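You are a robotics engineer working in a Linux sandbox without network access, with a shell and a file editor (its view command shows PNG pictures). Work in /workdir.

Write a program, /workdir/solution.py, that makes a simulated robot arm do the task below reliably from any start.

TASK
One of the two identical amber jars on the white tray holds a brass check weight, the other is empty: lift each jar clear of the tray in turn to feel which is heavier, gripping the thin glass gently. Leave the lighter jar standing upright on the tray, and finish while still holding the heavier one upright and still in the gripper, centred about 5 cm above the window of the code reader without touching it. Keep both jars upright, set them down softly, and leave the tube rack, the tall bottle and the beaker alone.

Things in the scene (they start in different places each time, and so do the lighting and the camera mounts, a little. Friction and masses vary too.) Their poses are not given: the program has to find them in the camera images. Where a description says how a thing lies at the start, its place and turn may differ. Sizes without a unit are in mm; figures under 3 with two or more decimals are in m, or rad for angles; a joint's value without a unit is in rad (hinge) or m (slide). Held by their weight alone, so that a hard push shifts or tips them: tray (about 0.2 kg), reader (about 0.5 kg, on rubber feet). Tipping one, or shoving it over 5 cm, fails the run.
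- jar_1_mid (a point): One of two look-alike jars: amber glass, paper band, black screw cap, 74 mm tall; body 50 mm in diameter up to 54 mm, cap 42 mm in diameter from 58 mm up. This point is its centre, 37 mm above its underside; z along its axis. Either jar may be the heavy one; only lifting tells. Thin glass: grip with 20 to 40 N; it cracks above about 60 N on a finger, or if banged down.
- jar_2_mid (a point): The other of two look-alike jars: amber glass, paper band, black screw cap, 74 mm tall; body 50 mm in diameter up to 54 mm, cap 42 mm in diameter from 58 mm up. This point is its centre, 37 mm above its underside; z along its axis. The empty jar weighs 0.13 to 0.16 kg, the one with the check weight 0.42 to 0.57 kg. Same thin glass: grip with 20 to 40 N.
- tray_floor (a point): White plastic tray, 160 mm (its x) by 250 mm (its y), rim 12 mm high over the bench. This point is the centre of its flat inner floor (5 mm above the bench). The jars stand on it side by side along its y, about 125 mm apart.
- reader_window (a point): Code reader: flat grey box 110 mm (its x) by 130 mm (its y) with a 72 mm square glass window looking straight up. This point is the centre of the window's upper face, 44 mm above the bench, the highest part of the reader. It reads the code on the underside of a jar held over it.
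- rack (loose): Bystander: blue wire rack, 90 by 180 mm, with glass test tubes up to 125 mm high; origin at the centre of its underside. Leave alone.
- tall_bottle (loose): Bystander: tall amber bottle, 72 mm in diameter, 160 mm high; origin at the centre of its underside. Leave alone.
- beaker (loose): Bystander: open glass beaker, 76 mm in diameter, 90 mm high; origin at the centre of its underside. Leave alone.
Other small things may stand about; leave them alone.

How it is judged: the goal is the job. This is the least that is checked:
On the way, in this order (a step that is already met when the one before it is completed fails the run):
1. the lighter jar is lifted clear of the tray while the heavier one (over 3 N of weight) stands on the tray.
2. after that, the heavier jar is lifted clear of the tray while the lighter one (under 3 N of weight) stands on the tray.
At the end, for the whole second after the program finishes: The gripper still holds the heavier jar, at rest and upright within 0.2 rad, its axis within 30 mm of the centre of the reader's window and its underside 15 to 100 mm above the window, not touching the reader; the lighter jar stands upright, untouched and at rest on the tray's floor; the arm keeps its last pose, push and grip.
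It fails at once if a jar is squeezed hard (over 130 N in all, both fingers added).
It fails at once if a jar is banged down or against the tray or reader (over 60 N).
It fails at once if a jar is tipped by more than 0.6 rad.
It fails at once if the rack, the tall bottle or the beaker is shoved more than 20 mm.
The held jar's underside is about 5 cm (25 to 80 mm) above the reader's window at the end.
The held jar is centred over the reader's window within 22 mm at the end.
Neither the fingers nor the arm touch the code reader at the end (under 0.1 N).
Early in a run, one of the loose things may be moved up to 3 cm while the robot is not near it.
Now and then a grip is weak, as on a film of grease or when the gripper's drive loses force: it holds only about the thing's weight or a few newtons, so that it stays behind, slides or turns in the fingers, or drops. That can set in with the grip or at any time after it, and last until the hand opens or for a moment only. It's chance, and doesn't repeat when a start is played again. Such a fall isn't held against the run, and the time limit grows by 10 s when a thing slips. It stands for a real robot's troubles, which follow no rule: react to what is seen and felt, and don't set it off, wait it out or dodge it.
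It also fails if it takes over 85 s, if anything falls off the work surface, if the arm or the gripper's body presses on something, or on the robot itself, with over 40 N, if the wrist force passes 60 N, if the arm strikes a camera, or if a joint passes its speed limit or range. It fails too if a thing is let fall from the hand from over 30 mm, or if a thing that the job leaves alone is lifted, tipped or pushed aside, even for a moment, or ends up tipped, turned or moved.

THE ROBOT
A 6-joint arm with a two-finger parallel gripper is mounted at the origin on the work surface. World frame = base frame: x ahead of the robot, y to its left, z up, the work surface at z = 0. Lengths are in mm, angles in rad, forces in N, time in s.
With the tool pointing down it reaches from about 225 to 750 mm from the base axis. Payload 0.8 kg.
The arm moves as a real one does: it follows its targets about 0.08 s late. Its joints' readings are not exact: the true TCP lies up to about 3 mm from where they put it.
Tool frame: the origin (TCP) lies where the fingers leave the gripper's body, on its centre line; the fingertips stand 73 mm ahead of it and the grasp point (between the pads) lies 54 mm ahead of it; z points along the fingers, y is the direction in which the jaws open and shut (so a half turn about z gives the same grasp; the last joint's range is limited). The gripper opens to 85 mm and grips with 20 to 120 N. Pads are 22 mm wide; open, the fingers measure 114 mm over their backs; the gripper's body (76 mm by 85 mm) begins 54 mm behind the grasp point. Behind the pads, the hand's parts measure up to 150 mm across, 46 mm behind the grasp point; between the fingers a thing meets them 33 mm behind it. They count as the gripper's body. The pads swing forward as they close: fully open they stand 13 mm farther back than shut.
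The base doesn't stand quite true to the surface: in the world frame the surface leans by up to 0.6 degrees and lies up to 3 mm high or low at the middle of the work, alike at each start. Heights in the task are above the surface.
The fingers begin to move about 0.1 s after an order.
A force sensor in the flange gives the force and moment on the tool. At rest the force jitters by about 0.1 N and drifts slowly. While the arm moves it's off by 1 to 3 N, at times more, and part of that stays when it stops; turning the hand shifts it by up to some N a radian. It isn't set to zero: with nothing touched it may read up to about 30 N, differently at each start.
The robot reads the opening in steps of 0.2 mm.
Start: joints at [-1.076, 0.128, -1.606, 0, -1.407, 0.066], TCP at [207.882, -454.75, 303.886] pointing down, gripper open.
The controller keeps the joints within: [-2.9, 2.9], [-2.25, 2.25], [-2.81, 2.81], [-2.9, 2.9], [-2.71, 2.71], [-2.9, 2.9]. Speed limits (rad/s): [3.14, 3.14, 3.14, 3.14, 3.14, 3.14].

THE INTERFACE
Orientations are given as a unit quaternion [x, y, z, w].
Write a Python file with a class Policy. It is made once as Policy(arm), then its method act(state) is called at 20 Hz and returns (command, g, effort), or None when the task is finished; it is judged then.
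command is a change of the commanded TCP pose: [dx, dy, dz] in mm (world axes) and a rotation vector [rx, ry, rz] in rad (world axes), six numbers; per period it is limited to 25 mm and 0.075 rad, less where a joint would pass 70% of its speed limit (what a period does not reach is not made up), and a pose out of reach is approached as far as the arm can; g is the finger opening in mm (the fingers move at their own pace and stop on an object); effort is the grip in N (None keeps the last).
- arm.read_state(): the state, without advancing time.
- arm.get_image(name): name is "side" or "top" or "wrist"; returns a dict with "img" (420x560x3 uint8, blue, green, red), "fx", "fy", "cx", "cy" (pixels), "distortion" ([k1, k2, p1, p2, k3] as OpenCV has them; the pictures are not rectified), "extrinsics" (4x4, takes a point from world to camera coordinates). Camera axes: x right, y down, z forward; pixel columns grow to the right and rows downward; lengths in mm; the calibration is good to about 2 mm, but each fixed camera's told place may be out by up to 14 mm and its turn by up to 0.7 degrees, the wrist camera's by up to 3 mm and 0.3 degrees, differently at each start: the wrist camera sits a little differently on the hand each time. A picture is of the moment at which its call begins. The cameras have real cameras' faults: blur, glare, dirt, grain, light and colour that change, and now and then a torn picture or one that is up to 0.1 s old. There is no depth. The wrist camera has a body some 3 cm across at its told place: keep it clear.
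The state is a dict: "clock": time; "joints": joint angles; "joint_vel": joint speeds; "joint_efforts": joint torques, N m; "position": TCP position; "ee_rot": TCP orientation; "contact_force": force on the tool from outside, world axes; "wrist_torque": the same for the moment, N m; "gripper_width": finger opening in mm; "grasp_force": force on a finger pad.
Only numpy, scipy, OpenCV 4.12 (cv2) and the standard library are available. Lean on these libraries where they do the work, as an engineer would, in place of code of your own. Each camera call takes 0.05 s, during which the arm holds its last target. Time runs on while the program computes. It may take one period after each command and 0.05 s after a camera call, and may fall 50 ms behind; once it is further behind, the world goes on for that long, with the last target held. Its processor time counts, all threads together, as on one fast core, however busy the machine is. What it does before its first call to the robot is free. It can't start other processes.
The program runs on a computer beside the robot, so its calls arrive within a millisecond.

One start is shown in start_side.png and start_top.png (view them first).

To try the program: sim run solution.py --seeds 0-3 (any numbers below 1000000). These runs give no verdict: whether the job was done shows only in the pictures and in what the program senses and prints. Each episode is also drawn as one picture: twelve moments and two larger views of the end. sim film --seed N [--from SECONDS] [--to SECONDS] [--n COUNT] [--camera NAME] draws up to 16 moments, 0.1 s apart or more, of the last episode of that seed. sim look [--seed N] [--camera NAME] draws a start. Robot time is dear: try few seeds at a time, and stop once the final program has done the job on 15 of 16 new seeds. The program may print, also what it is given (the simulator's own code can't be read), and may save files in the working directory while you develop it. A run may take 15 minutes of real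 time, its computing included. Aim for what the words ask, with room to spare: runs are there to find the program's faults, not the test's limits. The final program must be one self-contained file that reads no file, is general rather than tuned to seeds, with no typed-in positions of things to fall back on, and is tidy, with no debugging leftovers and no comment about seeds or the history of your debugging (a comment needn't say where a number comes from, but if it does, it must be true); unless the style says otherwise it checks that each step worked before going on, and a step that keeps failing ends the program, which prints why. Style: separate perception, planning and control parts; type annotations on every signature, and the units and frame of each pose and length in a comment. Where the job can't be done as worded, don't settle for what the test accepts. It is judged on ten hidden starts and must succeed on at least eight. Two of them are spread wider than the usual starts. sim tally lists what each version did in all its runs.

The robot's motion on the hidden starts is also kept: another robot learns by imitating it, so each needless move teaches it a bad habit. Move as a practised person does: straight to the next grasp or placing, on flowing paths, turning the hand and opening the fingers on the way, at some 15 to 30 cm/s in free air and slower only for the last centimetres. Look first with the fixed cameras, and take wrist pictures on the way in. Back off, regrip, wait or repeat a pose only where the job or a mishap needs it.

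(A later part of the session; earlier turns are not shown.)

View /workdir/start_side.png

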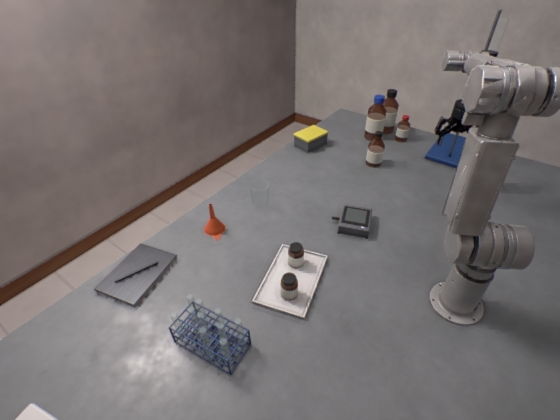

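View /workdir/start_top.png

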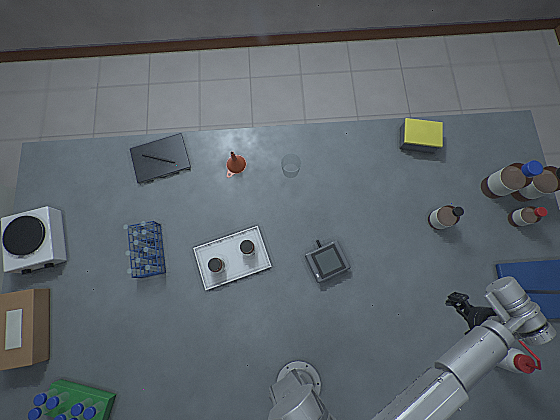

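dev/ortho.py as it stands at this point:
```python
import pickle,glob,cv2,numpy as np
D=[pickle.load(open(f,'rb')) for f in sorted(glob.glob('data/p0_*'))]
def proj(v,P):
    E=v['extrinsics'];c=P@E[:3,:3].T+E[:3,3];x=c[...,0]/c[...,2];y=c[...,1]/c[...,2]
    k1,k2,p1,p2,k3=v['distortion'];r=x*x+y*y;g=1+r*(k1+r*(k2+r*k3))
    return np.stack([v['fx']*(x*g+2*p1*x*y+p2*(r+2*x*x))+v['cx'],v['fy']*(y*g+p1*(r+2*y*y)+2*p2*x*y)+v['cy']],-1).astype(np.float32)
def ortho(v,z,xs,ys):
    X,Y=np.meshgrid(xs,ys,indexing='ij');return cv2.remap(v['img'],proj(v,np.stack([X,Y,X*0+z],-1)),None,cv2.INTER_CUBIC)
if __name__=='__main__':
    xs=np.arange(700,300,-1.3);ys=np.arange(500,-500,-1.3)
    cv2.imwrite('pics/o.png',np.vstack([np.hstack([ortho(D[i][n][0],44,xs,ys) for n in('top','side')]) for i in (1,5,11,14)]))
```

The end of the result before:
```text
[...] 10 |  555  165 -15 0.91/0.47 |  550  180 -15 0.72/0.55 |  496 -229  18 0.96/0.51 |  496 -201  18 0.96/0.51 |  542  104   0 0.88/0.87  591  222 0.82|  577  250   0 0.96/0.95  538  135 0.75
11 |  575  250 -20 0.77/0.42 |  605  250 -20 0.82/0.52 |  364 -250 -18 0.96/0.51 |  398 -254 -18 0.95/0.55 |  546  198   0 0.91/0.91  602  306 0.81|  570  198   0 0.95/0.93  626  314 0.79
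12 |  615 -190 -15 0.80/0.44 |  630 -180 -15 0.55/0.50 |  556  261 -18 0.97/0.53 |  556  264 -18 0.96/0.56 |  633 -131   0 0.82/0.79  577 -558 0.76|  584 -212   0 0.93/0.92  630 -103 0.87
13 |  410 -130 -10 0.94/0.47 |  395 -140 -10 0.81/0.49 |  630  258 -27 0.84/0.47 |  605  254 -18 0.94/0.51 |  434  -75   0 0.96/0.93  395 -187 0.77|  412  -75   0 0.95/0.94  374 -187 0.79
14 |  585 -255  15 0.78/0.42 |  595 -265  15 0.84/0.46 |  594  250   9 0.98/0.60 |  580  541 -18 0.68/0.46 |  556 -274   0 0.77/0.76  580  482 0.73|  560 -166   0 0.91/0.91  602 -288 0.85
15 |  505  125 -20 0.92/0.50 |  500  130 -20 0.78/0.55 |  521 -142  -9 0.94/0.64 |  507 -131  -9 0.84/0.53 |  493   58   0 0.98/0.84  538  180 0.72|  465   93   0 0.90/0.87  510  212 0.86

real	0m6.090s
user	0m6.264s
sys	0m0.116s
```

```bash
cd /workdir; cat > dev/probe1.py <<'E'
import sys,pickle,time,numpy as np,cv2
from scipy.spatial.transform import Rotation as R
E
sed -n '/^def proj/,/^def ortho/p' dev/ortho.py | head -n -1 >> dev/probe1.py
sed -n '/^def field/,/^if __name/p' dev/coarse.py | head -n -1 >> dev/probe1.py
cat >> dev/probe1.py <<'E'
class Policy:
    def __init__(s,arm): s.arm=arm;s.g=s.run();s.log=[];s.im=[]
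    def act(s,st):
        s.st=st;s.log.append(st);r=next(s.g,None)
        if r is None: pickle.dump((s.log,s.im,s.info),open('/workdir/data/p1_%d.pkl'%time.time_ns(),'wb'))
        return r
    def snap(s,n='wrist'):
        st=s.arm.read_state();v=s.arm.get_image(n);v['st']=st;v['name']=n;s.im.append(v);return v
    def go(s,p,yaw,T,every=6):
        p0=s.p.copy();y0=s.yaw;n=int(T*20)
        for i in range(1,n+1):
            if every and i%every==0:s.snap()
            u=i/n;u=u*u*(3-2*u);q=p0+(np.array(p)-p0)*u;y=y0+(yaw-y0)*u
            c=np.r_[q-s.p,0,0,y-s.yaw];s.p=q;s.yaw=y;yield c,85,30
    def run(s):
        s.p=s.st['position'].copy();m=R.from_quat(s.st['ee_rot']).as_matrix();s.yaw=np.arctan2(m[1,0],m[0,0])
        v=s.snap('top');s.snap('side')
        yaws=np.radians(np.arange(-90,90,5));S,xs,ys=score(v,'tray',12,5.,yaws);a,b,c=np.unravel_index(S.argmax(),S.shape);tr=np.array([xs[b],ys[c]]);ty=yaws[a]
        S,xs,ys=score(v,'reader',44,3.5,np.radians(np.arange(-45,45,9)));a,b,c=np.unravel_index(S.argmax(),S.shape);rd=np.array([xs[b],ys[c]])
        S,xs,ys=score(v,'cap',77,3.5,[0]);X,Y=np.meshgrid(xs,ys,indexing='ij');J=[]
        for sg in(-1,1):
            q=tr+sg*62*np.array([-np.sin(ty),np.cos(ty)]);M=S[0]*(np.hypot(X-q[0],Y-q[1])<45);b,c=np.unravel_index(M.argmax(),M.shape);J.append(np.array([xs[b],ys[c]]))
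        s.info=(tr,ty,rd,J);print(s.info)
        yaw=ty-np.pi/2;yaw=max(yaw,np.arctan2(J[1][1],J[1][0])-2.45)
        yield from s.go([*J[0],240],yaw,2.5,10)
        yield from s.go([*J[0],170],yaw,.6)
        yield from s.go([*J[0],170],yaw,.3)
        yield from s.go([*J[1],170],yaw,.9)
        yield from s.go([*J[1],170],yaw,.3)
        yield from s.go([*rd,202],yaw,2,10)
        yield from s.go([*rd,202],yaw,.3)
        print(s.p,s.st['position'],s.st['joints'])
E
sim run dev/probe1.py --seeds 0-3
cat > dev/m1.py <<'E'
import pickle,glob,cv2,numpy as np
rows=[]
for f in sorted(glob.glob('data/p1_*')):
    log,im,info=pickle.load(open(f,'rb'));w=[v for v in im if v['name']=='wrist']
    rows.append(np.hstack([cv2.resize(w[i]['img'],None,fx=.6,fy=.6,interpolation=cv2.INTER_AREA) for i in (3,4,7,11,-1)]))
cv2.imwrite('pics/m.png',np.vstack(rows))
E
python3 dev/m1.py
```

View /workdir/pics/m.png

```text
seed 0: ran (9.33 s, 0.18 s of it while the program computed)
  peaks (forces smoothed over 0.04 s; joint_speed as a share of its limit): {'wrist_N': 3.42, 'joint_speed': 0.51}
  printed:
    (array([520., 280.]), np.float64(-0.4363323129985824), array([ 598., -271.]), [array([486., 226.]), array([556. , 327.5])])
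    [ 598. -271.  202.] [ 597.94850032 -271.20332655  202.64885845] [-3.75799491e-01  6.17366163e-01 -1.19952249e+00  8.78613867e-05
     -1.32445028e+00  1.54204004e+00]
seed 1: ran (9.32 s, 0.17 s of it while the program computed)
  peaks (forces smoothed over 0.04 s; joint_speed as a share of its limit): {'wrist_N': 2.4, 'joint_speed': 0.2}
  printed:
    (array([ 505., -150.]), np.float64(0.3490658503988659), array([591. , 306.5]), [array([ 528., -201.]), array([465. , -92.5])])
    [591.  306.5 202. ] [591.02767993 306.04410831 202.4614576 ] [ 5.27253040e-01  6.43631801e-01 -1.16103517e+00 -2.73666514e-04
     -1.33699887e+00  1.74935459e+00]
seed 2: ran (9.33 s, 0.18 s of it while the program computed)
  peaks (forces smoothed over 0.04 s; joint_speed as a share of its limit): {'wrist_N': 2.97, 'joint_speed': 0.43}
  printed:
    (array([565., 155.]), np.float64(-0.3490658503988659), array([ 486. , -288.5]), [array([542. ,  89.5]), array([584., 205.])])
    [ 486.  -288.5  202. ] [ 486.12646966 -288.51781874  202.49742477] [-4.77629250e-01  3.72120182e-01 -1.54165353e+00  3.28666432e-04
     -1.22766399e+00  1.44203838e+00]
seed 3: ran (9.33 s, 0.18 s of it while the program computed)
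  peaks (forces smoothed over 0.04 s; joint_speed as a share of its limit): {'wrist_N': 2.23, 'joint_speed': 0.21}
  printed:
    (array([ 475., -175.]), np.float64(0.08726646259971647), array([395. , 257.5]), [array([ 479. , -232.5]), array([ 458., -117.])])
    [395.  257.5 202. ] [395.10361147 257.06588851 202.48400888] [ 6.46487255e-01  1.29045640e-01 -1.83604284e+00  1.23489830e-04
     -1.17637450e+00  2.13066064e+00]
seed 0 drawn, picture: /workdir/pics/film_20_0.png
seed 1 drawn, picture: /workdir/pics/film_20_1.png
seed 2 drawn, picture: /workdir/pics/film_20_2.png
seed 3 drawn, picture: /workdir/pics/film_20_3.png
4 run
```

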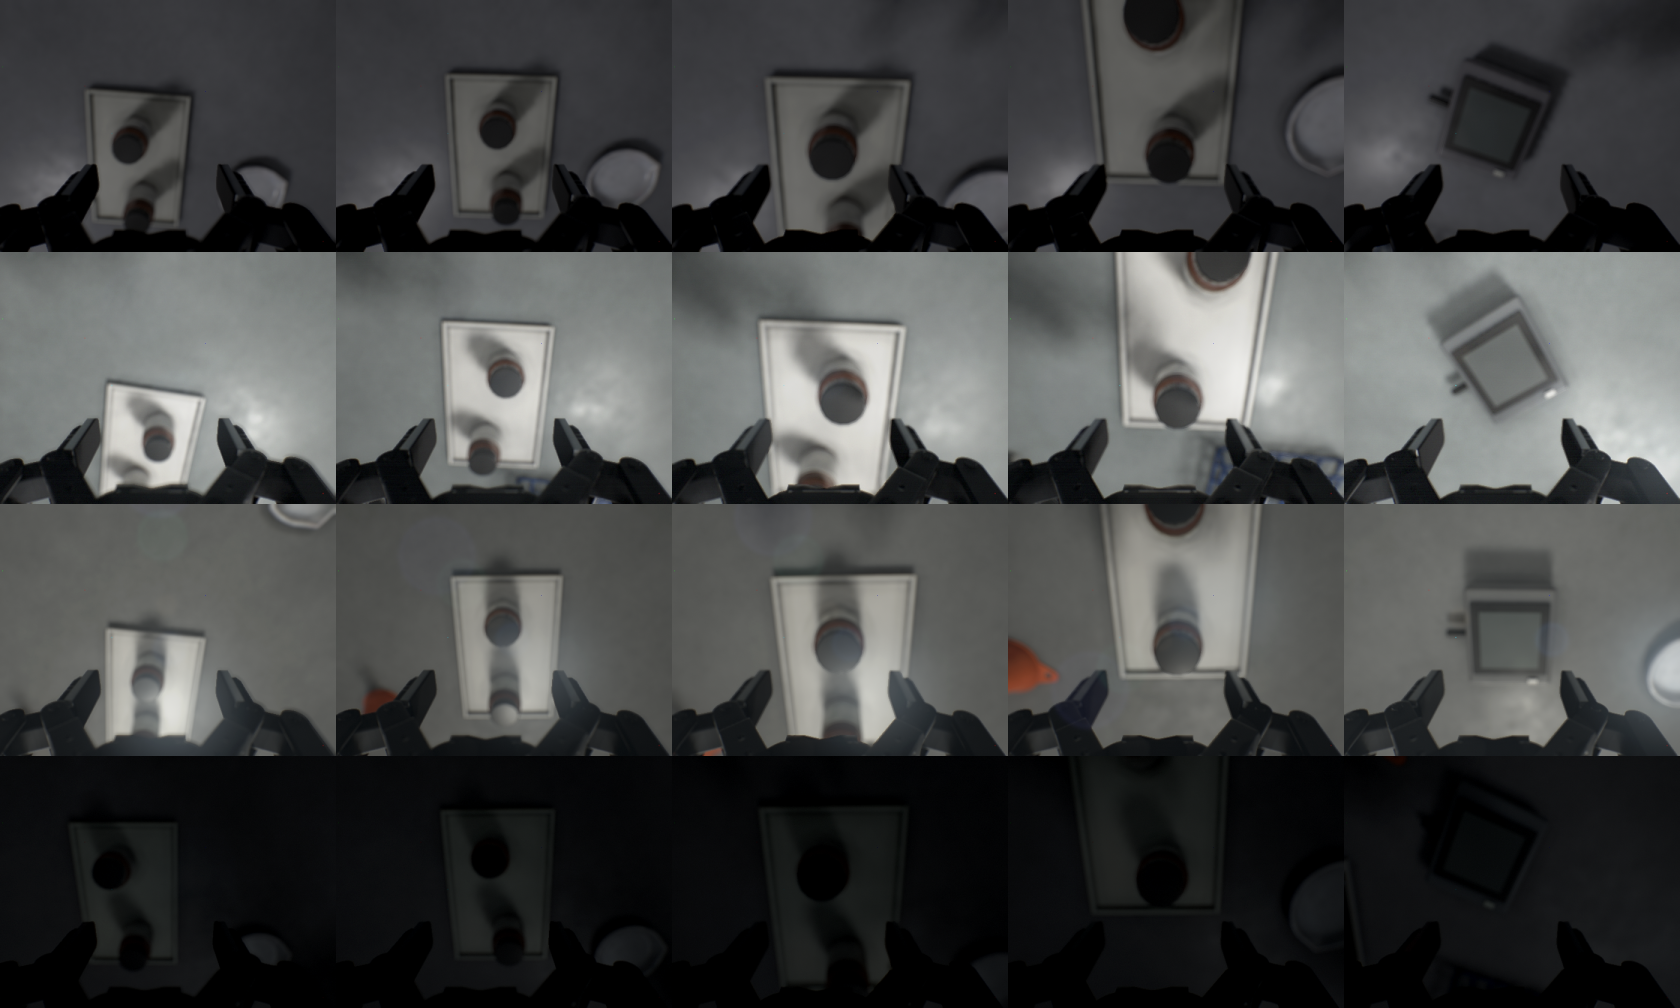

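```bash
cd /workdir; cat > dev/m2.py <<'E'
import sys;sys.path.insert(0,'dev')
from ortho import *
np.set_printoptions(suppress=True,precision=2,linewidth=170)
rows=[]
for f in sorted(glob.glob('data/p1_*')):
    log,im,info=pickle.load(open(f,'rb'));w=[v for v in im if v['name']=='wrist'];r=[]
    for i,j in((4,0),(4,1),(7,0),(11,1)):
        J=info[3][j];o=ortho(w[i],79,J[0]+np.arange(-60,60,.4),J[1]+np.arange(-70,60,.4)).astype(np.float32)
        r.append((255*(o/np.percentile(o,99.5)).clip(0,1)**.7).astype(np.uint8))
    rows.append(np.hstack(r))
cv2.imwrite('pics/m.png',np.vstack(rows))
for s in log[::3]: print(round(s['clock'],2),s['position'],s['contact_force'],s['joint_efforts'])
E
python3 dev/m2.py
```

View /workdir/pics/m.png

```text
0.0 [ 207.78 -454.49  303.45] [ 0.5  -4.69 -1.93] [  0.08 -17.72  12.73  -0.51   0.01   0.  ]
0.42 [ 208.58 -453.96  303.66] [-0.13 -4.18 -1.68] [  2.99 -18.71  10.57  -0.52   0.39   0.07]
0.57 [ 215.35 -448.76  302.44] [ 0.95 -4.22 -0.67] [  2.73 -18.26  10.96  -0.55   0.34   0.07]
0.72 [ 228.08 -438.68  299.88] [ 0.09 -4.94 -3.46] [  2.42 -17.6   11.16  -0.59   0.35   0.07]
0.92 [ 245.37 -425.24  296.61] [-1.06 -4.52 -2.11] [  3.51 -17.65  10.74  -0.62   0.31   0.07]
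1.07 [ 266.46 -408.37  292.33] [-1.13 -5.15 -1.88] [  1.97 -16.23  11.56  -0.61   0.35   0.06]
1.22 [ 290.83 -389.04  287.56] [-0.02 -4.62 -1.89] [  1.74 -15.56  11.65  -0.61   0.35   0.06]
1.42 [ 318.03 -367.31  283.02] [-0.05 -5.49 -1.89] [  7.09 -10.25  11.03  -0.45   0.59   0.08]
1.57 [ 344.94 -346.01  277.41] [-0.13 -4.12 -2.52] [  1.22 -11.07  13.78  -0.5    0.31   0.07]
1.72 [ 373.4  -322.68  270.89] [-0.96 -5.27 -2.42] [  0.93 -11.75  14.4   -0.5    0.32   0.06]
1.92 [ 406.54 -296.43  264.15] [-0.47 -5.79 -0.91] [  3.64 -12.45  14.69  -0.66   0.25   0.1 ]
2.07 [ 429.21 -278.9   260.11] [-0.37 -4.8  -2.2 ] [  1.02 -13.    13.99  -0.55   0.25   0.06]
2.22 [ 455.2  -258.26  254.77] [ 1.41 -4.62 -2.91] [  0.35 -14.96  13.94  -0.55   0.3    0.06]
2.37 [ 478.34 -239.91  250.14] [ 0.82 -4.28 -1.48] [  0.27 -16.16  13.7   -0.55   0.29   0.06]
2.57 [ 497.69 -224.86  246.51] [ 0.05 -4.66 -2.91] [  1.72 -14.2   14.22  -0.51   0.42   0.06]
2.72 [ 513.76 -212.67  243.31] [ 0.45 -5.28 -1.65] [ -0.03 -19.14  13.09  -0.49   0.26   0.06]
2.87 [ 524.04 -204.47  241.07] [ 0.28 -4.12 -1.88] [ -0.11 -19.78  12.99  -0.47   0.09   0.06]
3.07 [ 528.06 -201.36  240.36] [-0.33 -4.9  -1.28] [  0.9  -17.02  12.67  -0.43   0.22   0.06]
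3.22 [ 529.08 -201.68  233.49] [ 1.07 -4.27 -1.07] [  0.49 -12.83   8.24  -0.4    0.63   0.06]
3.42 [ 527.68 -201.23  207.61] [ 1.21 -4.05  0.36] [  0.6  -12.66   8.44  -0.35   1.38   0.04]
3.57 [ 528.11 -201.37  183.9 ] [-0.84 -5.01 -3.46] [  0.62 -20.63  12.21  -0.34   0.11   0.05]
3.77 [ 527.62 -201.22  170.03] [ 0.17 -3.72 -2.68] [  0.77 -20.05  11.48  -0.29   0.35   0.03]
3.92 [ 527.95 -201.32  170.04] [-0.04 -3.71 -2.25] [  0.88 -22.49  11.96  -0.27   0.29   0.02]
4.12 [ 527.96 -201.31  170.13] [ 0.08 -4.14 -2.29] [  1.82 -25.13  10.33  -0.23   0.4    0.06]
4.27 [ 524.81 -195.45  170.51] [ 1.55 -5.91 -1.65] [  3.56 -29.23   7.31  -0.2    0.31   0.07]
4.47 [ 513.28 -175.38  170.76] [ 1.18 -6.07 -2.13] [  5.1  -32.13   4.94  -0.38   0.32   0.07]
4.62 [ 498.63 -150.41  170.48] [ 1.03 -5.15 -1.63] [  1.52 -20.58  10.66  -0.38   0.35   0.07]
4.82 [ 483.23 -123.02  171.  ] [ 1.15 -5.93 -2.08] [  4.46 -27.06   6.14  -0.53   0.23   0.07]
4.97 [ 471.11 -102.78  170.59] [-0.13 -6.16 -1.65] [ -0.86 -13.39  12.59  -0.57   0.41   0.06]
5.17 [465.53 -92.64 170.78] [ 0.51 -4.42 -1.36] [  0.39 -16.38  10.56  -0.76   0.31   0.05]
5.32 [465.51 -92.63 170.73] [ 0.61 -4.51 -0.99] [ -0.47 -14.91  10.31  -0.75   0.3    0.07]
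5.52 [465.33 -92.65 170.56] [ 0.56 -4.78 -1.06] [  0.93 -14.63  10.46  -0.77   0.23   0.06]
5.67 [466.28 -88.34 170.51] [ 0.07 -6.25 -2.22] [  3.88 -12.36  13.77  -0.63  -0.4    0.07]
5.82 [471.58 -71.52 171.91] [-0.83 -5.33 -3.01] [  3.04 -12.3   13.37  -0.58  -0.3    0.07]
6.02 [481.77 -40.1  174.61] [ 0.15 -5.43 -2.36] [  4.6  -11.86  13.45  -0.58  -0.47   0.1 ]
6.17 [490.54 -11.57 176.82] [ 0.58 -6.14 -1.82] [  2.4  -11.74  14.07  -0.55  -0.33   0.07]
6.32 [503.21  28.26 180.12] [-0.71 -4.87 -2.89] [  1.37 -12.41  14.1   -0.55  -0.34   0.07]
6.47 [516.8   71.53 183.57] [ 0.2  -5.52 -3.08] [  0.94 -13.52  14.19  -0.55  -0.36   0.07]
6.67 [530.22 115.34 186.89] [-1.22 -6.91 -0.97] [  3.16 -11.48  16.49  -0.53  -0.16   0.06]
6.82 [544.92 160.01 190.76] [-0.25 -4.29 -5.13] [  0.22 -17.44  13.72  -0.53  -0.38   0.06]
6.97 [558.05 202.16 193.93] [-1.58 -3.85 -0.88] [  0.07 -19.59  13.65  -0.54  -0.37   0.06]
7.17 [569.87 240.49 196.52] [-1.08 -4.82 -2.97] [  4.66 -11.21  20.13  -0.56  -0.48   0.07]
7.32 [579.69 270.07 199.51] [-0.46 -5.98 -1.68] [ -0.24 -24.64  12.09  -0.55  -0.39   0.06]
7.47 [586.7  292.92 200.91] [ 0.79 -5.42 -0.8 ] [ -0.45 -26.99  11.82  -0.56  -0.26   0.06]
7.67 [590.79 305.81 201.9 ] [ 0.68 -5.61 -2.07] [  0.15 -26.47  12.49  -0.5   -0.33   0.06]
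7.82 [590.88 305.95 202.23] [ 0.69 -5.3  -1.38] [  0.1  -25.39  13.72  -0.43  -0.3    0.06]
8.02 [591.03 306.04 202.46] [ 0.83 -5.32 -1.29] [  0.12 -24.74  13.7   -0.35  -0.34   0.05]
```

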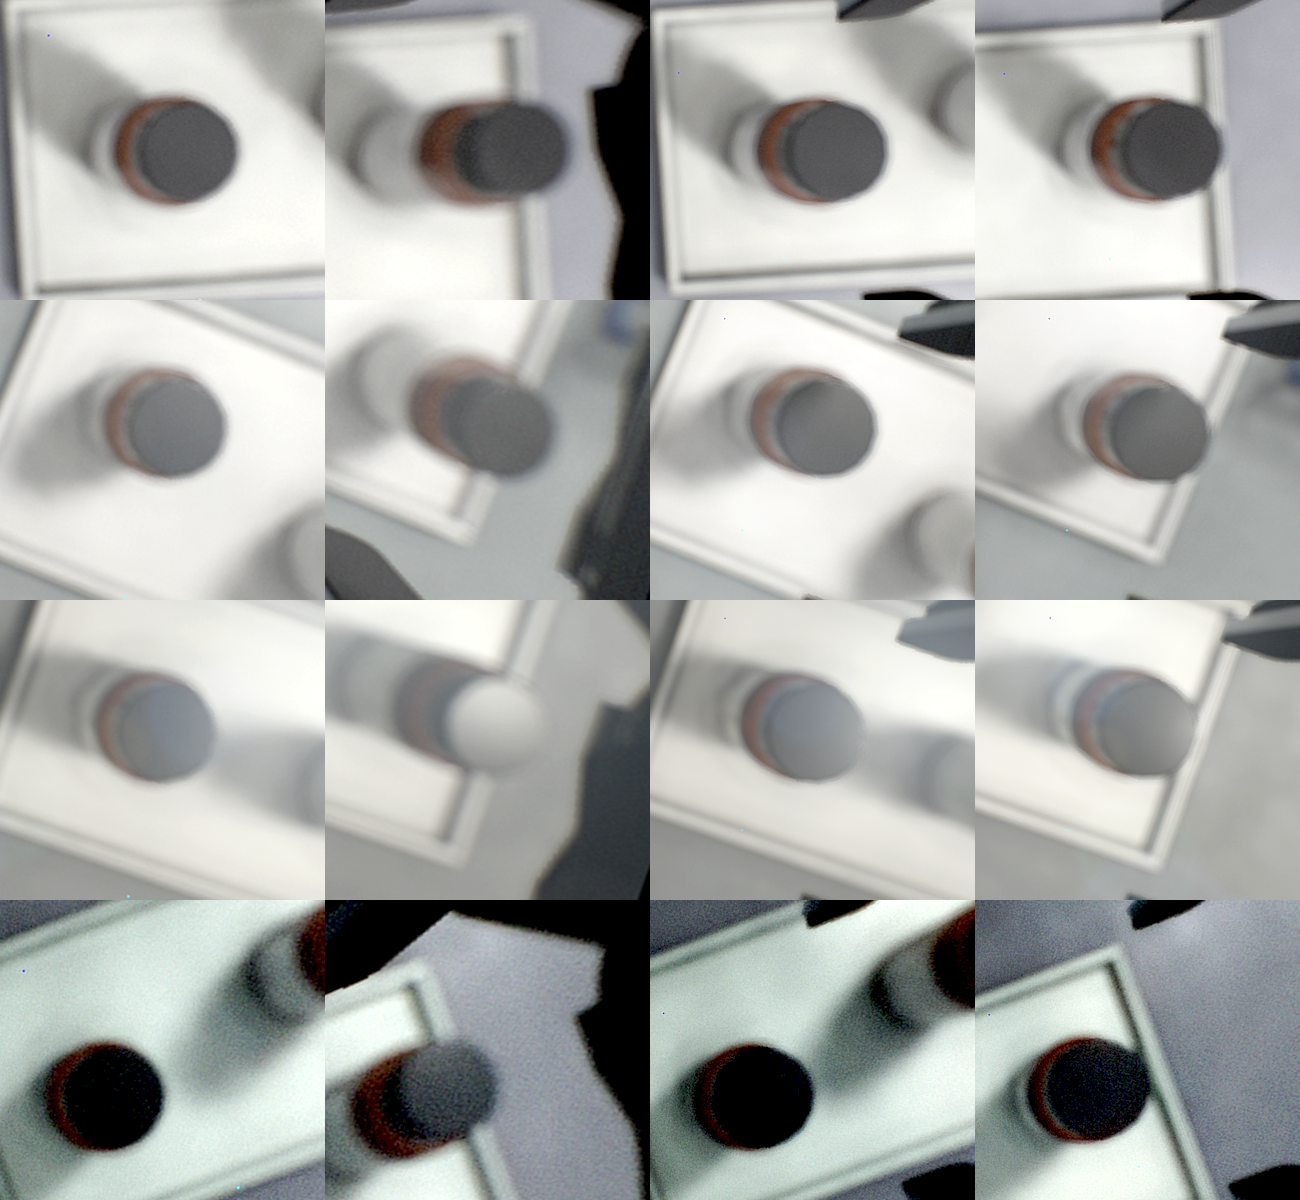

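```bash
cd /workdir; cat > dev/fit.py <<'E'
import sys;sys.path.insert(0,'dev')
from ortho import *
np.set_printoptions(suppress=True,precision=1,linewidth=170)
a=np.linspace(0,2*np.pi,48,endpoint=False);C=np.c_[np.cos(a),np.sin(a)]
def field(v,z,c,h,s,bl):
    xs=c[0]+np.arange(-h,h+.1,s);ys=c[1]+np.arange(-h,h+.1,s);X,Y=np.meshgrid(xs,ys,indexing='ij')
    g=v['img'][...,:2].astype(np.float32).mean(2)
    g=cv2.remap(g,proj(v,np.stack([X,Y,X*0+z],-1)),None,cv2.INTER_LINEAR,borderMode=cv2.BORDER_REPLICATE)
    g=cv2.GaussianBlur(g,(0,0),bl)
    gx=cv2.Sobel(g,-1,0,1);gy=cv2.Sobel(g,-1,1,0);m=cv2.magnitude(gx,gy);m=np.sqrt(m*m+np.percentile(m,90)**2)
    return gx/m,gy/m,xs,ys
def outline(v,c,z0,band,rc):
    eye=np.linalg.inv(v['extrinsics'])[:3,3];P=[]
    for h,r in((74,rc),(54,25),(band,25)):
        k=(eye[2]-z0-74)/(eye[2]-z0-h);P.append(eye[:2]+(c+r*C-eye[:2])*k-c)
    P=np.vstack(P);return P[(C@P.T).argmax(1)],C
def fit(v,c,z0=5,band=40,rc=21):
    for h,s,bl in((80,2.,.8),(48,.5,2)):
        gx,gy,xs,ys=field(v,z0+74,c,h,s,bl);P,N=outline(v,c,z0,band,rc);n=int(np.abs(P).max()/s)+2
        ij=np.rint(P/s).astype(int)+n;k=np.zeros((2*n+1,2*n+1,2),np.float32);np.add.at(k,(ij[:,0],ij[:,1]),N/len(N))
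        f=lambda a,k:cv2.filter2D(a,-1,k,borderType=cv2.BORDER_CONSTANT)
        S=f(gx,k[...,0])+f(gy,k[...,1]);b,d=np.unravel_index(S.argmax(),S.shape);c=np.array([xs[b],ys[d]])
    return c,S.max()
for f in sorted(glob.glob('data/p1_*')):
    log,im,info=pickle.load(open(f,'rb'));w=[v for v in im if v['name']=='wrist'];print(f)
    for i,j in((2,0),(3,0),(4,0),(5,0),(6,0),(7,0),(4,1),(5,1),(8,1),(9,1),(10,1),(11,1)):
        J=info[3][j];c,s=fit(w[i],J);print(i,j,w[i]['st']['position']-[*J,0],c-J,round(s,2),end=' ')
        if i in(7,11): print([(b,round(float(fit(w[i],J,band=b)[1]),2)) for b in(34,37,40,43,46,49)],[(b,round(float(fit(w[i],J,rc=b)[1]),2)) for b in(20,20.5,21,21.5,22)],end='')
        print()
E
python3 dev/fit.py
```

```text
data/p1_1799223744192402157.pkl
2 0 [-114.7  -93.2  267.4] [-1.   7.5] 0.42 
3 0 [-42.1 -33.8 250.2] [0. 6.] 0.72 
4 0 [ -1.8  -1.6 240.8] [0.5 6. ] 0.84 
5 0 [  1.   -0.7 226.4] [0.5 6. ] 0.85 
6 0 [ -0.2  -0.2 177.1] [0.5 5.5] 0.8 
7 0 [ -0.   -0.3 170.1] [0.5 5.5] 0.77 [(34, 0.69), (37, 0.74), (40, 0.77), (43, 0.8), (46, 0.83), (49, 0.84)] [(20, 0.82), (20.5, 0.79), (21, 0.77), (21.5, 0.76), (22, 0.71)]
4 1 [  19.2 -117.1  240.8] [-0.5 10.5] 0.53 
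5 1 [  22.  -116.2  226.4] [-1.  15.5] 0.46 
8 1 [  19.  -103.8  170.5] [ 0. 17.] 0.27 
9 1 [  9.4 -51.5 170.5] [0. 8.] 0.51 
10 1 [  1.   -5.5 170.5] [-0.5  9. ] 0.7 
11 1 [  0.3  -0.1 170.6] [-0.5  9.5] 0.72 [(34, 0.6), (37, 0.65), (40, 0.72), (43, 0.75), (46, 0.79), (49, 0.8)] [(20, 0.78), (20.5, 0.75), (21, 0.72), (21.5, 0.68), (22, 0.62)]
data/p1_1799223744207609698.pkl
2 0 [-118.3 -287.1  267.4] [20.5  1. ] 0.2 
3 0 [ -43.8 -104.8  250.3] [-10.   0.] 0.66 
4 0 [ -2.5  -4.6 240.7] [-9.   1.5] 0.78 
5 0 [  0.6   0.1 226.6] [-9.   1.5] 0.8 
6 0 [ -0.3  -0.4 177.2] [-9.   1.5] 0.77 
7 0 [ -0.   -0.3 170.2] [-9.  1.] 0.73 [(34, 0.66), (37, 0.7), (40, 0.73), (43, 0.76), (46, 0.79), (49, 0.81)] [(20, 0.78), (20.5, 0.76), (21, 0.73), (21.5, 0.72), (22, 0.66)]
4 1 [ -72.5 -106.1  240.7] [-7.  4.] 0.55 
5 1 [ -69.4 -101.4  226.6] [-6.   5.5] 0.56 
8 1 [-62.2 -91.5 171.2] [-4.   9.5] 0.37 
9 1 [-30.9 -45.9 170.8] [-7.5  4. ] 0.51 
10 1 [ -2.9  -5.  170.3] [-7.  4.] 0.62 
11 1 [ -0.1  -0.4 170. ] [-6.5  4.5] 0.66 [(34, 0.58), (37, 0.62), (40, 0.66), (43, 0.71), (46, 0.74), (49, 0.76)] [(20, 0.74), (20.5, 0.7), (21, 0.66), (21.5, 0.62), (22, 0.55)]
data/p1_1799223744216457264.pkl
2 0 [-141.8 -229.3  267.4] [-28.5  28.5] 0.27 
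3 0 [-52.2 -83.6 250.3] [-8. -2.] 0.53 
4 0 [ -2.7  -3.5 240.8] [-7. -3.] 0.76 
5 0 [  0.8  -0.1 226.6] [-7. -3.] 0.78 
6 0 [ -0.3  -0.4 177.1] [-6.5 -3. ] 0.7 
7 0 [ -0.1  -0.3 170.1] [-6.5 -3. ] 0.67 [(34, 0.61), (37, 0.64), (40, 0.67), (43, 0.7), (46, 0.74), (49, 0.75)] [(20, 0.72), (20.5, 0.7), (21, 0.67), (21.5, 0.64), (22, 0.59)]
4 1 [ -44.7 -119.   240.8] [-22. -37.] 0.43 
5 1 [ -41.2 -115.6  226.6] [-21. -36.] 0.44 
8 1 [ -37.2 -104.2  171.1] [-7.5  4.5] 0.32 
9 1 [-18.5 -51.7 170.6] [-9.   0.5] 0.42 
10 1 [ -1.9  -5.5 170.4] [-9.  -1.5] 0.55 
11 1 [ -0.2  -0.2 170.2] [-9.  -1.5] 0.64 [(34, 0.55), (37, 0.59), (40, 0.64), (43, 0.69), (46, 0.71), (49, 0.73)] [(20, 0.69), (20.5, 0.66), (21, 0.64), (21.5, 0.62), (22, 0.56)]
data/p1_1799223744222475968.pkl
2 0 [-135.4 -106.5  267.1] [ 17.5 -23. ] 0.59 
3 0 [-49.7 -38.9 250.1] [ 19. -23.] 0.71 
4 0 [ -1.9  -1.8 240.7] [ 18.  -24.5] 0.87 
5 0 [  1.   -0.6 226.5] [ 18.5 -24.5] 0.87 
6 0 [ -0.3  -0.3 177. ] [ 18.5 -25. ] 0.81 
7 0 [ -0.   -0.3 170. ] [ 18.5 -25. ] 0.8 [(34, 0.79), (37, 0.79), (40, 0.8), (43, 0.81), (46, 0.82), (49, 0.82)] [(20, 0.82), (20.5, 0.82), (21, 0.8), (21.5, 0.79), (22, 0.77)]
4 1 [  61.1 -110.3  240.7] [ 15. -20.] 0.59 
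5 1 [  64.  -109.1  226.5] [ 15. -20.] 0.54 
8 1 [ 56.6 -97.7 170.4] [ 15.5 -16. ] 0.32 
9 1 [ 28.3 -48.7 170.6] [ 15.5 -20.5] 0.58 
10 1 [  3.2  -5.3 170.7] [ 15.5 -20.5] 0.71 
11 1 [  0.5  -0.2 170.7] [ 15.5 -20.5] 0.72 [(34, 0.69), (37, 0.7), (40, 0.72), (43, 0.73), (46, 0.72), (49, 0.73)] [(20, 0.75), (20.5, 0.74), (21, 0.72), (21.5, 0.7), (22, 0.66)]
```

```bash
cd /workdir; cat > solution.py <<'E'
"""Heft two look-alike jars and hold the heavier one over the code reader.

Units are mm, rad, N and s. Positions are in the world (base) frame, z up from the
bench, unless a comment says otherwise. An "xy" is a horizontal world position. A
hand "pose" is [x, y, z, yaw] of the TCP with the tool pointing down; yaw is the
heading of the tool's x axis, the side that carries the wrist camera.
"""
from __future__ import annotations

from dataclasses import dataclass, field
from typing import Any, Generator, Optional, Sequence, TypeVar

import cv2
import numpy as np
from scipy.spatial.transform import Rotation

Array = np.ndarray
Command = tuple[Array, float, float]  # TCP step (mm, rad; world), opening (mm), grip (N)
T = TypeVar("T")
Steps = Generator[Command, None, T]  # yields one command a period, then returns a T

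# Sizes of the things, mm.
JAR_HEIGHT = 74.0
JAR_DIAMETER = 50.0
JAR_DARK_RINGS = ((74.0, 20.0), (54.0, 24.5), (47.0, 24.5))  # (height, radius) as seen
JAR_SPACING = 125.0
TRAY_HALF = np.array([80.0, 125.0])  # along the tray's x and y
TRAY_FLOOR_Z = 5.0
TRAY_RIM_Z = 12.0
READER_HALF = np.array([55.0, 65.0])  # along the reader's x and y
WINDOW_HALF = 36.0
BEZEL_HALF = 46.0  # outer edge of the dark frame round the window
WINDOW_Z = 44.0


class TaskError(Exception):
    """A step cannot be completed; the message says why."""


def heading(yaw: float) -> Array:
    """Horizontal unit vector (world) at `yaw` rad."""
    return np.array([np.cos(yaw), np.sin(yaw)])


def turn(yaw: float) -> Array:
    """2x2 matrix of a turn by `yaw` rad about z."""
    return np.column_stack([heading(yaw), heading(yaw + np.pi / 2)])


def distance(a: Array, b: Array) -> float:
    """Horizontal distance (mm) between two world positions."""
    return float(np.linalg.norm(a[:2] - b[:2]))


# ----------------------------------------------------------------------------------
# Perception: outlines are matched by edge direction on pictures rectified to a
# horizontal plane, which makes the match indifferent to exposure and colour.
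# ----------------------------------------------------------------------------------

@dataclass
class Outline:
    """Edge points (mm, from the thing's centre) and unit normals, dark to bright."""
    points: Array
    normals: Array


@dataclass
class Match:
    """Where an outline fits best: xy (mm), yaw (rad), score (1 is a perfect fit)."""
    xy: Array
    yaw: float
    score: float


class View:
    """One calibrated picture."""

    def __init__(self, shot: dict[str, Any]) -> None:
        # Blue and green only: amber glass is as dark as the cap in these.
        self.grey = shot["img"][..., :2].mean(axis=2, dtype=np.float32)
        self.intrinsics = np.array([[shot["fx"], 0.0, shot["cx"]],
                                    [0.0, shot["fy"], shot["cy"]], [0.0, 0.0, 1.0]])
        self.distortion = np.asarray(shot["distortion"], float)
        self.extrinsics = np.asarray(shot["extrinsics"], float)  # world to camera, mm
        self.eye = np.linalg.inv(self.extrinsics)[:3, 3]  # camera centre, world, mm

    def edges(self, corner: Array, size: Array, z: float, cell: float) -> list[Array]:
        """Edge directions (world x and y parts) on the plane at height `z` mm.

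        The grid starts at xy `corner` and has `size` (columns along x, rows along y)
        cells of `cell` mm. Strong edges have length near 1, grain near 0.
        """
        to_camera = self.extrinsics[:3] @ np.array(
            [[cell, 0, corner[0]], [0, cell, corner[1]], [0, 0, z], [0, 0, 1]])
        maps = cv2.initUndistortRectifyMap(
            self.intrinsics, self.distortion, np.linalg.inv(to_camera), np.eye(3),
            (int(size[0]), int(size[1])), cv2.CV_32FC1)
        plane = cv2.remap(self.grey, *maps, cv2.INTER_LINEAR,
                          borderMode=cv2.BORDER_REPLICATE)
        plane = cv2.GaussianBlur(np.sqrt(plane + 2.0), (0, 0), max(0.8, 1.0 / cell))
        slopes = [cv2.Sobel(plane, -1, 1, 0), cv2.Sobel(plane, -1, 0, 1)]
        strength = cv2.magnitude(*slopes)
        grain = 3.0 * float(np.median(strength[::2, ::2])) + 1e-3
        return [slope / np.hypot(strength, grain) for slope in slopes]


def match_outline(view: View, outline: Outline, z: float, centre: Array,
                  reach: Array | float, cell: float,
                  yaws: Sequence[float] = (0.0,)) -> Match:
    """Best fit on the plane at `z` mm, within `reach` mm of xy `centre`, in `cell` mm."""
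    margin = int(np.linalg.norm(outline.points, axis=1).max() / cell) + 2
    steps = np.ceil(np.broadcast_to(reach, 2) / cell).astype(int)
    half = steps + margin
    edges = view.edges(centre - half * cell, 2 * half + 1, z, cell)
    best = Match(centre, 0.0, -1.0)
    for yaw in yaws:
        cols, rows = (np.rint(outline.points @ turn(yaw).T / cell).astype(int) + margin).T
        kernel = np.zeros((2 * margin + 1, 2 * margin + 1, 2), np.float32)
        np.add.at(kernel, (rows, cols), outline.normals @ turn(yaw).T / len(rows))
        scores = sum(cv2.matchTemplate(edges[axis], kernel[..., axis], cv2.TM_CCORR)
                     for axis in range(2))
        _, score, _, place = cv2.minMaxLoc(scores)
        if score > best.score:
            best = Match(centre + (np.array(place) - steps) * cell, float(yaw), score)
    return best


def rectangle(half: Sequence[float], bright_inside: bool) -> Outline:
    """Outline of a rectangle with half sizes `half` mm."""
    points, normals = [], []
    for axis in range(2):
        along = np.arange(2.0 - half[1 - axis], half[1 - axis] - 1.0, 2.0)
        for outward in (np.eye(2)[axis], -np.eye(2)[axis]):
            points.append(outward * half[axis] + np.outer(along, outward[::-1]))
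            normals.append(np.tile(-outward if bright_inside else outward, (len(along), 1)))
    return Outline(np.vstack(points), np.vstack(normals))


def bezel_outline() -> Outline:
    """Both edges of the dark frame round the reader's window."""
    inner = rectangle((WINDOW_HALF, WINDOW_HALF), bright_inside=True)
    outer = rectangle((BEZEL_HALF, BEZEL_HALF), bright_inside=False)
    return Outline(np.vstack([inner.points, outer.points]),
                   np.vstack([inner.normals, outer.normals]))


def jar_outline(eye: Array, base: Array) -> Outline:
    """Silhouette of cap and shoulder, on the plane of the cap's top.

    `eye` is the camera's centre and `base` the centre of the upright jar's underside.
    """
    normals = heading(np.linspace(0.0, 2.0 * np.pi, 48, endpoint=False)).T
    depth = eye[2] - base[2]
    points = np.vstack([
        (base[:2] + radius * normals - eye[:2]) * (depth - JAR_HEIGHT) / (depth - height)
        for height, radius in JAR_DARK_RINGS]) + eye[:2] - base[:2]
    return Outline(points[(normals @ points.T).argmax(axis=1)], normals)


def find_jar(view: View, base: Array, reach: float) -> Match:
    """An upright jar whose underside is within `reach` mm of `base`, at its height."""
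    top = base[2] + JAR_HEIGHT
    rough = match_outline(view, jar_outline(view.eye, base), top, base[:2], reach, 2.0)
    outline = jar_outline(view.eye, np.append(rough.xy, base[2]))
    return match_outline(view, outline, top, rough.xy, 4.0, 0.7)


def find_window(view: View, centre: Array, reach: Array | float,
                yaws: Sequence[float]) -> Match:
    """The reader's window within `reach` mm of xy `centre`, at about one of `yaws`."""
    outline = bezel_outline()
    rough = match_outline(view, outline, WINDOW_Z, centre, reach, 3.5, yaws)
    return match_outline(view, outline, WINDOW_Z, rough.xy, 5.0, 1.5,
                         rough.yaw + np.radians([-4.0, 0.0, 4.0]))


BENCH_CENTRE = np.array([480.0, 0.0])  # xy of the middle of the searched area
BENCH_REACH = np.array([300.0, 560.0])  # its half sizes, mm
MIN_TRAY_SCORE = 0.55
MIN_JAR_SCORE = 0.5
MIN_WINDOW_SCORE = 0.6
CAMERA_DISAGREEMENT = 80.0  # mm; fixed cameras differing by more see different things


@dataclass
class Sighting:
    """What one fixed camera sees, and the xy correction (mm) of its calibration."""
    things: dict[str, Match]
    shift: Array = field(default_factory=lambda: np.zeros(2))


def sight_bench(view: View) -> Sighting:
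    """Look for the tray, the two jars on it and the reader's window."""
    things = {}
    tray = match_outline(view, rectangle(TRAY_HALF, bright_inside=True), TRAY_RIM_Z,
                         BENCH_CENTRE, BENCH_REACH, 5.0, np.radians(np.arange(-90, 90, 5)))
    if tray.score > MIN_TRAY_SCORE:
        things["tray"] = tray
        for name, side in (("right jar", -0.5), ("left jar", 0.5)):
            slot = tray.xy + side * JAR_SPACING * heading(tray.yaw + np.pi / 2)
            jar = find_jar(view, np.append(slot, TRAY_FLOOR_Z), 40.0)
            if jar.score > MIN_JAR_SCORE:
                things[name] = jar
    window = find_window(view, BENCH_CENTRE, BENCH_REACH, np.radians(np.arange(-45, 45, 9)))
    if window.score > MIN_WINDOW_SCORE:
        things["window"] = window
    return Sighting(things)


class Layout:
    """The fixed cameras' sightings, fused."""

    NAMES = ("tray", "right jar", "left jar", "window")

    def __init__(self, sightings: list[Sighting]) -> None:
        self.sightings = sightings

    def missing(self) -> list[str]:
        """Names of the things that no camera sees."""
        return [name for name in self.NAMES
                if not any(name in sighting.things for sighting in self.sightings)]

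    def _witnesses(self, name: str) -> list[Sighting]:
        """The sightings that agree with the best one about a thing, best first."""
        seen = sorted((s for s in self.sightings if name in s.things),
                      key=lambda s: -s.things[name].score)
        return [s for s in seen if distance(s.things[name].xy, seen[0].things[name].xy)
                < CAMERA_DISAGREEMENT]

    def locate(self, name: str) -> Match:
        """Best estimate of a thing's xy and yaw."""
        witnesses = self._witnesses(name)
        best = witnesses[0].things[name]
        xy = np.mean([s.things[name].xy + s.shift for s in witnesses], axis=0)
        return Match(xy, best.yaw, best.score)

    def anchor(self, name: str, xy: Array) -> None:
        """Correct each camera by the true `xy` of one thing."""
        for sighting in self._witnesses(name):
            sighting.shift = xy - sighting.things[name].xy


def consensus(fixes: list[Array], tolerance: float) -> Optional[Array]:
    """Mean of the newest xy fix and earlier ones within `tolerance` mm, if any are."""
    close = [fix for fix in fixes if distance(fix, fixes[-1]) < tolerance]
    return np.mean(close, axis=0) if len(close) > 1 else None


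# ----------------------------------------------------------------------------------
# Planning
# ----------------------------------------------------------------------------------

GRIP_RISE = 103.0  # TCP above a gripped jar's underside, mm: pads on the upper body
HOVER_RISE = 155.0  # TCP above a jar's underside, mm, with the fingertips clear of its cap
TRAVEL_Z = 240.0  # TCP height, mm, with the fingertips clear of the tall bottle
HEFT_LIFT = 35.0  # mm
CARRY_Z = 108.0  # carried jar's underside, mm: clear of the other jar
SHOW_Z = WINDOW_Z + 50.0  # jar's underside at the end, mm
MAX_TWIST = 2.5  # rad between the hand's yaw and the arm's bearing (last joint)
FREE_SPEED = 250.0  # mm/s
NEAR_SPEED = 130.0  # mm/s
TURN_SPEED = 1.0  # rad/s
RAMP_TIME = 0.45  # s to reach full speed


@dataclass
class Stroke:
    """A smooth change of hand pose; strokes that overlap in time blend into a curve."""
    change: Array  # mm, mm, mm, rad
    start: float  # s
    ramp: float  # s of speeding up, and again of slowing down
    duration: float  # s

    @property
    def end(self) -> float:
        """Clock (s) at which the stroke is complete."""
        return self.start + self.duration

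    def offset(self, clock: float) -> Array:
        """The part of the change made by `clock` s."""
        def ramped(t: float) -> float:
            u = min(max(t, 0.0), self.ramp)
            return (u - self.ramp / np.pi * np.sin(np.pi * u / self.ramp)) / 2 \
                + max(t - self.ramp, 0.0)

        elapsed, span = clock - self.start, self.duration - self.ramp
        return self.change * (ramped(elapsed) - ramped(elapsed - span)) / span


def plan_stroke(change: Array, start: float, speed: float) -> Stroke:
    """Time a pose `change` that begins at `start` s and keeps under `speed` mm/s."""
    span = max(np.linalg.norm(change[:3]) / speed, abs(change[3]) / TURN_SPEED)
    ramp = float(np.clip(np.sqrt(span * RAMP_TIME), 0.15, RAMP_TIME))
    if span < RAMP_TIME:
        ramp = max(0.15, min(ramp, max(span, 0.25)))
    return Stroke(change, start, ramp, max(span, ramp) + ramp)


def reachable_yaw(yaw: float, xy: Array) -> float:
    """The yaw nearest to `yaw` that the last joint allows with the hand at `xy`."""
    bearing = np.arctan2(xy[1], xy[0])
    return float(np.clip(yaw, bearing - MAX_TWIST, bearing + MAX_TWIST))


def grasp_yaw(tray: Match, jars: list[Array], present: float) -> float:
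    """Yaw with the jaws across the row of jars, which keeps the hand over the tray."""
    options = []
    for ideal in (tray.yaw - np.pi / 2, tray.yaw + np.pi / 2):
        yaw = reachable_yaw(reachable_yaw(ideal, jars[0]), jars[1])
        options.append((abs(yaw - present) + 3.0 * abs(yaw - ideal), yaw))
    return min(options)[1]


# ----------------------------------------------------------------------------------
# Control
# ----------------------------------------------------------------------------------

PERIOD = 0.05  # s
ARM_LAG = 0.1  # s
MAX_STEP = 24.9  # mm a period
MAX_TURN = 0.074  # rad a period
OPEN_WIDTH = 85.0  # mm
GRIP_FORCE = 32.0  # N


class Hand:
    """Plays strokes as per-period commands and reads the arm's senses."""

    def __init__(self, arm: Any, state: dict[str, Any]) -> None:
        self.arm = arm
        self.state = state
        x_axis = Rotation.from_quat(state["ee_rot"]).as_matrix()[:, 0]
        self.commanded = np.append(state["position"], np.arctan2(x_axis[1], x_axis[0]))
        self.origin = self.commanded.copy()  # pose to which the strokes add
        self.strokes: list[Stroke] = []
        self.opening = OPEN_WIDTH

    @property
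    def clock(self) -> float:
        """Time, s."""
        return float(self.state["clock"])

    @property
    def position(self) -> Array:
        """Measured TCP position, mm."""
        return np.asarray(self.state["position"])

    @property
    def width(self) -> float:
        """Measured finger opening, mm."""
        return float(self.state["gripper_width"])

    @property
    def force_z(self) -> float:
        """Upward force on the tool, N, with the sensor's unknown offset."""
        return float(self.state["contact_force"][2])

    @property
    def goal(self) -> Array:
        """Pose at the end of all strokes."""
        return self.origin + sum(stroke.change for stroke in self.strokes)

    @property
    def arrival(self) -> float:
        """Clock (s) at the end of all strokes."""
        return max((stroke.end for stroke in self.strokes), default=self.clock)

    def move(self, xy: Optional[Array] = None, z: Optional[float] = None,
             yaw: Optional[float] = None, speed: float = FREE_SPEED,
             start: float = 0.0) -> Stroke:
        """Add a stroke to the given parts of the pose, from `start` s or else from now."""
        target = self.goal
        for part, value in ((slice(0, 2), xy), (2, z), (3, yaw)):
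            if value is not None:
                target[part] = value
        stroke = plan_stroke(target - self.goal, max(start, self.clock), speed)
        self.strokes.append(stroke)
        return stroke

    def halt(self) -> None:
        """Drop what is left of all strokes."""
        self.origin, self.strokes = self.commanded.copy(), []

    def look(self, camera: str) -> View:
        """Take a picture."""
        return View(self.arm.get_image(camera))

    def sync(self) -> None:
        """Catch up with the time spent on pictures."""
        self.state = self.arm.read_state()

    def tick(self) -> Steps[None]:
        """Run one period."""
        self.sync()
        due = self.clock + PERIOD
        step = self.origin + sum(s.offset(due) for s in self.strokes) - self.commanded
        step /= max(1.0, np.linalg.norm(step[:3]) / MAX_STEP, abs(step[3]) / MAX_TURN)
        self.commanded += step
        yield np.array([*step[:3], 0.0, 0.0, step[3]]), self.opening, GRIP_FORCE

    def run_until(self, clock: float) -> Steps[None]:
        """Run up to `clock` s."""
        while self.clock < clock - 1e-3:
            yield from self.tick()

    def mean_force(self, periods: int) -> Steps[float]:
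        """Mean upward force (N) over the next periods."""
        readings = []
        for _ in range(periods):
            yield from self.tick()
            readings.append(self.force_z)
        return float(np.mean(readings))


# ----------------------------------------------------------------------------------
# The task
# ----------------------------------------------------------------------------------

@dataclass
class Jar:
    """A jar: where the centre of its underside stands (mm) and its felt weight (N)."""
    name: str
    base: Array
    fixes: list[Array] = field(default_factory=list)  # its xy in wrist pictures
    weight: float = 0.0


class Job:
    """The sequence of steps, each checked before the next."""

    def __init__(self, hand: Hand) -> None:
        self.hand = hand

    def run(self) -> Steps[None]:
        hand = self.hand
        self.layout = Layout([sight_bench(hand.look(c)) for c in ("top", "side")])
        hand.sync()
        jars = [Jar(n, np.append(self.layout.locate(n).xy, TRAY_FLOOR_Z)) for n in ("right jar", "left jar")]
        first, second = sorted(jars, key=lambda jar: distance(jar.base, hand.position))
        yaw = grasp_yaw(self.layout.locate("tray"), [j.base for j in jars], hand.goal[3])
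        across = hand.move(first.base[:2], TRAVEL_Z, yaw)
        yield from self.descend(first, across)
        self.layout.anchor(first.name, first.base[:2])
        second.base[:2] = self.layout.locate(second.name).xy
        yield from self.heft(first)
        yield from self.put(first)
        yield from self.hop(second)
        yield from self.heft(second)
        if second.weight < first.weight:
            yield from self.put(second)
            yield from self.hop(first)
            yield from self.heft(first)
        w = self.layout.locate("window")
        up = hand.move(z=CARRY_Z + GRIP_RISE)
        across = hand.move(w.xy, yaw=reachable_yaw(hand.goal[3], w.xy), start=up.end - 0.35)
        hand.move(z=SHOW_Z + GRIP_RISE, speed=60, start=across.end - 0.5)
        for t in (.9, .6, .3, 0, -.3):
            yield from hand.run_until(across.end - t)
            m = find_window(hand.look("wrist"), w.xy, 40, [w.yaw])
            print('win', t, (m.xy - w.xy).round(1), round(m.score, 2))
            yield from hand.tick()

    def hop(self, jar):
        hand = self.hand
        up = hand.move(z=jar.base[2] + HOVER_RISE)
        across = hand.move(jar.base[:2], start=up.end - 0.25)
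        yield from self.descend(jar, across)

    def descend(self, jar, across):
        hand = self.hand
        down = hand.move(z=jar.base[2] + HOVER_RISE, speed=NEAR_SPEED, start=across.end - 0.3)
        yield from hand.run_until(across.end - 0.3)
        for _ in range(6):
            m = find_jar(hand.look("wrist"), jar.base, 45)
            print(jar.name, (m.xy - jar.base[:2]).round(1), round(m.score, 2))
            if m.score > MIN_JAR_SCORE:
                jar.fixes.append(m.xy)
                xy = consensus(jar.fixes, 3.0)
                if xy is not None:
                    break
            yield from hand.run_until(hand.clock + 0.2)
        hand.sync()
        jar.base[:2] = xy
        fix = hand.move(xy, speed=NEAR_SPEED)
        hand.move(z=jar.base[2] + GRIP_RISE, speed=NEAR_SPEED, start=max(fix.end - 0.3, down.end - down.ramp))
        yield from hand.run_until(hand.arrival)

    def inhand(self, tag):
        hand = self.hand
        base = hand.position - [0, 0, GRIP_RISE]
        m = find_jar(hand.look("wrist"), base, 20)
        print('   ', tag, (turn(hand.goal[3]).T @ (m.xy - base[:2])).round(1), round(m.score, 2), hand.width, round(hand.state['grasp_force'], 1))

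    def heft(self, jar):
        hand = self.hand
        hand.opening = 0.0
        zero = yield from hand.mean_force(4)
        t = hand.clock
        while hand.state["grasp_force"] < 20 and hand.clock < t + 1.5:
            yield from hand.tick()
        yield from hand.tick()
        self.inhand('grip')
        hand.sync()
        hand.move(z=jar.base[2] + GRIP_RISE + HEFT_LIFT, speed=NEAR_SPEED)
        yield from hand.run_until(hand.arrival + 0.15)
        jar.weight = zero - (yield from hand.mean_force(6))
        self.inhand('lift')
        hand.sync()
        print('weight', jar.name, round(jar.weight, 2))

    def put(self, jar):
        hand = self.hand
        a = hand.move(z=jar.base[2] + GRIP_RISE + 4, speed=NEAR_SPEED)
        hand.move(z=jar.base[2] + GRIP_RISE, speed=20, start=a.end - 0.15)
        yield from hand.run_until(hand.arrival + 0.15)
        hand.opening = OPEN_WIDTH
        while hand.width < 60:
            yield from hand.tick()


class Policy:
    """Entry point: `act` is called once a period."""

    def __init__(self, arm: Any) -> None:
        cv2.setNumThreads(1)
        self.hand = Hand(arm, arm.read_state())
        self.steps = Job(self.hand).run()

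    def act(self, state: dict[str, Any]) -> Optional[Command]:
        """The next command, or None once the job is done or has been given up."""
        self.hand.state = state
        try:
            return next(self.steps, None)
        except TaskError as error:
            print(f"Stopped: {error}")
            return None
E
cat > dev/rec_tail.py <<'E'

import pickle as _pk,time as _tm
_P=Policy
class _Arm:
    def __init__(s,a): s.a=a;s.im=[]
    def read_state(s): return s.a.read_state()
    def get_image(s,n):
        st=s.a.read_state();v=s.a.get_image(n);s.im.append(dict(v,st=st,name=n));return v
class Policy:
    def __init__(s,arm): s.arm=_Arm(arm);s.p=_P(s.arm);s.log=[]
    def act(s,st):
        r=s.p.act(st);s.log.append(dict(st,cmd=s.p.hand.commanded.copy(),g=s.p.hand.opening))
        if r is None:
            f='/workdir/data/r_%d.pkl'%(_tm.time_ns()//1000%10**11);_pk.dump((s.log,s.arm.im),open(f,'wb'));print(f)
        return r
E
cat > dev/t0.py <<'E'
import sys,glob,pickle,time;sys.path.insert(0,'.')
from solution import *
cv2.setNumThreads(1)
for f in sorted(glob.glob('data/p0_*')):
    d=pickle.load(open(f,'rb'));t=time.time();S=[sight_bench(View(d[n][0])) for n in('top','side')];t=time.time()-t
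    print(' | '.join(n[:5]+' '+' '.join('%4d %4d %.2f'%(*s.things[n].xy,s.things[n].score) if n in s.things else '      --      ' for s in S) for n in Layout.NAMES),round(t,2))
E
python3 dev/t0.py
```

```text
tray  505 -150 0.93  505 -160 0.93 | right  533 -204 0.91  535 -218 0.98 | left   468  -94 0.97  470 -107 0.94 | windo  592  306 0.89  593  290 0.92 0.12
tray  525  280 0.87  500  290 0.87 | right  487  229 0.92  463  241 0.94 | left   560  334 0.83  533  344 0.96 | windo  597 -269 0.84  574 -241 0.80 0.11
tray  565  155 0.93  565  160 0.73 | right  548   89 0.89  546  105 0.96 | left   588  209 0.89  586  222 0.96 | windo  483 -287 0.71  485 -264 0.83 0.11
tray  475 -175 0.96  480 -160 0.86 | right  481 -235 0.94  483 -234 0.98 | left   458 -115 0.95  461 -110 0.90 | windo  394  257 0.86  396  264 0.79 0.12
tray  490  315 0.93  490  320 0.90 | right  481  259 0.94  480  267 0.91 | left   514  376 0.89  512  384 0.90 | windo  499 -173 0.84  504 -159 0.74 0.11
tray  485 -230 0.97  490 -225 0.75 | right  486 -288 0.94  490 -281 0.98 | left   509 -170 0.95  510 -162 0.98 | windo  438  334 0.77  434  339 0.88 0.12
tray  600  280 0.94  615  285 0.79 | right  610  222 0.92  620  231 0.98 | left   595  339 0.89  606  349 0.94 | windo  513 -141 0.73  518 -134 0.81 0.11
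tray  570 -275 0.89  575 -260 0.70 | right  553 -333 0.92  556 -317 0.97 | left   580 -215 0.96  582 -198 0.96 | windo  534  327 0.87  538  341 0.80 0.11
tray  485  240 0.83  475  230 0.81 | right  487  182 0.95  477  175 0.96 | left   469  300 0.94  459  293 0.95 | windo  522 -253 0.91  515 -262 0.72 0.11
tray  670 -100 0.81  645  -65 0.88 | right  689 -155 0.89  661 -113 0.99 | left   653  -42 0.89  626   -6 0.93 | windo  499  213 0.68  475  236 0.89 0.11
tray  555  165 0.95  550  180 0.73 | right  546  105 0.95  541  130 0.98 | left   587  222 0.92  581  245 0.98 | windo  499 -229 0.84  495 -201 0.78 0.11
tray  575  250 0.82  605  250 0.82 | right  543  193 0.92  573  194 0.92 | left   598  306 0.91  628  308 0.96 | windo  366 -250 0.90  397 -253 0.70 0.11
tray  615 -190 0.92       --       | right  588 -245 0.94       --       | left   637 -136 0.94       --       | windo  555  260 0.77  555  266 0.78 0.11
tray  410 -130 0.94  395 -140 0.80 | right  395 -190 0.89  378 -196 0.98 | left   434  -76 0.87  416  -82 0.94 | windo       --        606  252 0.85 0.12
tray  585 -255 0.89  595 -265 0.85 | right  608 -311 0.86  616 -317 0.98 | left   566 -192 0.93  575 -197 0.82 | windo  595  250 0.81       --       0.11
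tray  510  125 0.96  500  130 0.79 | right  495   58 0.90  462  101 0.68 | left   544  181 0.92  532  188 0.90 | windo  520 -141 0.73       --       0.11
```

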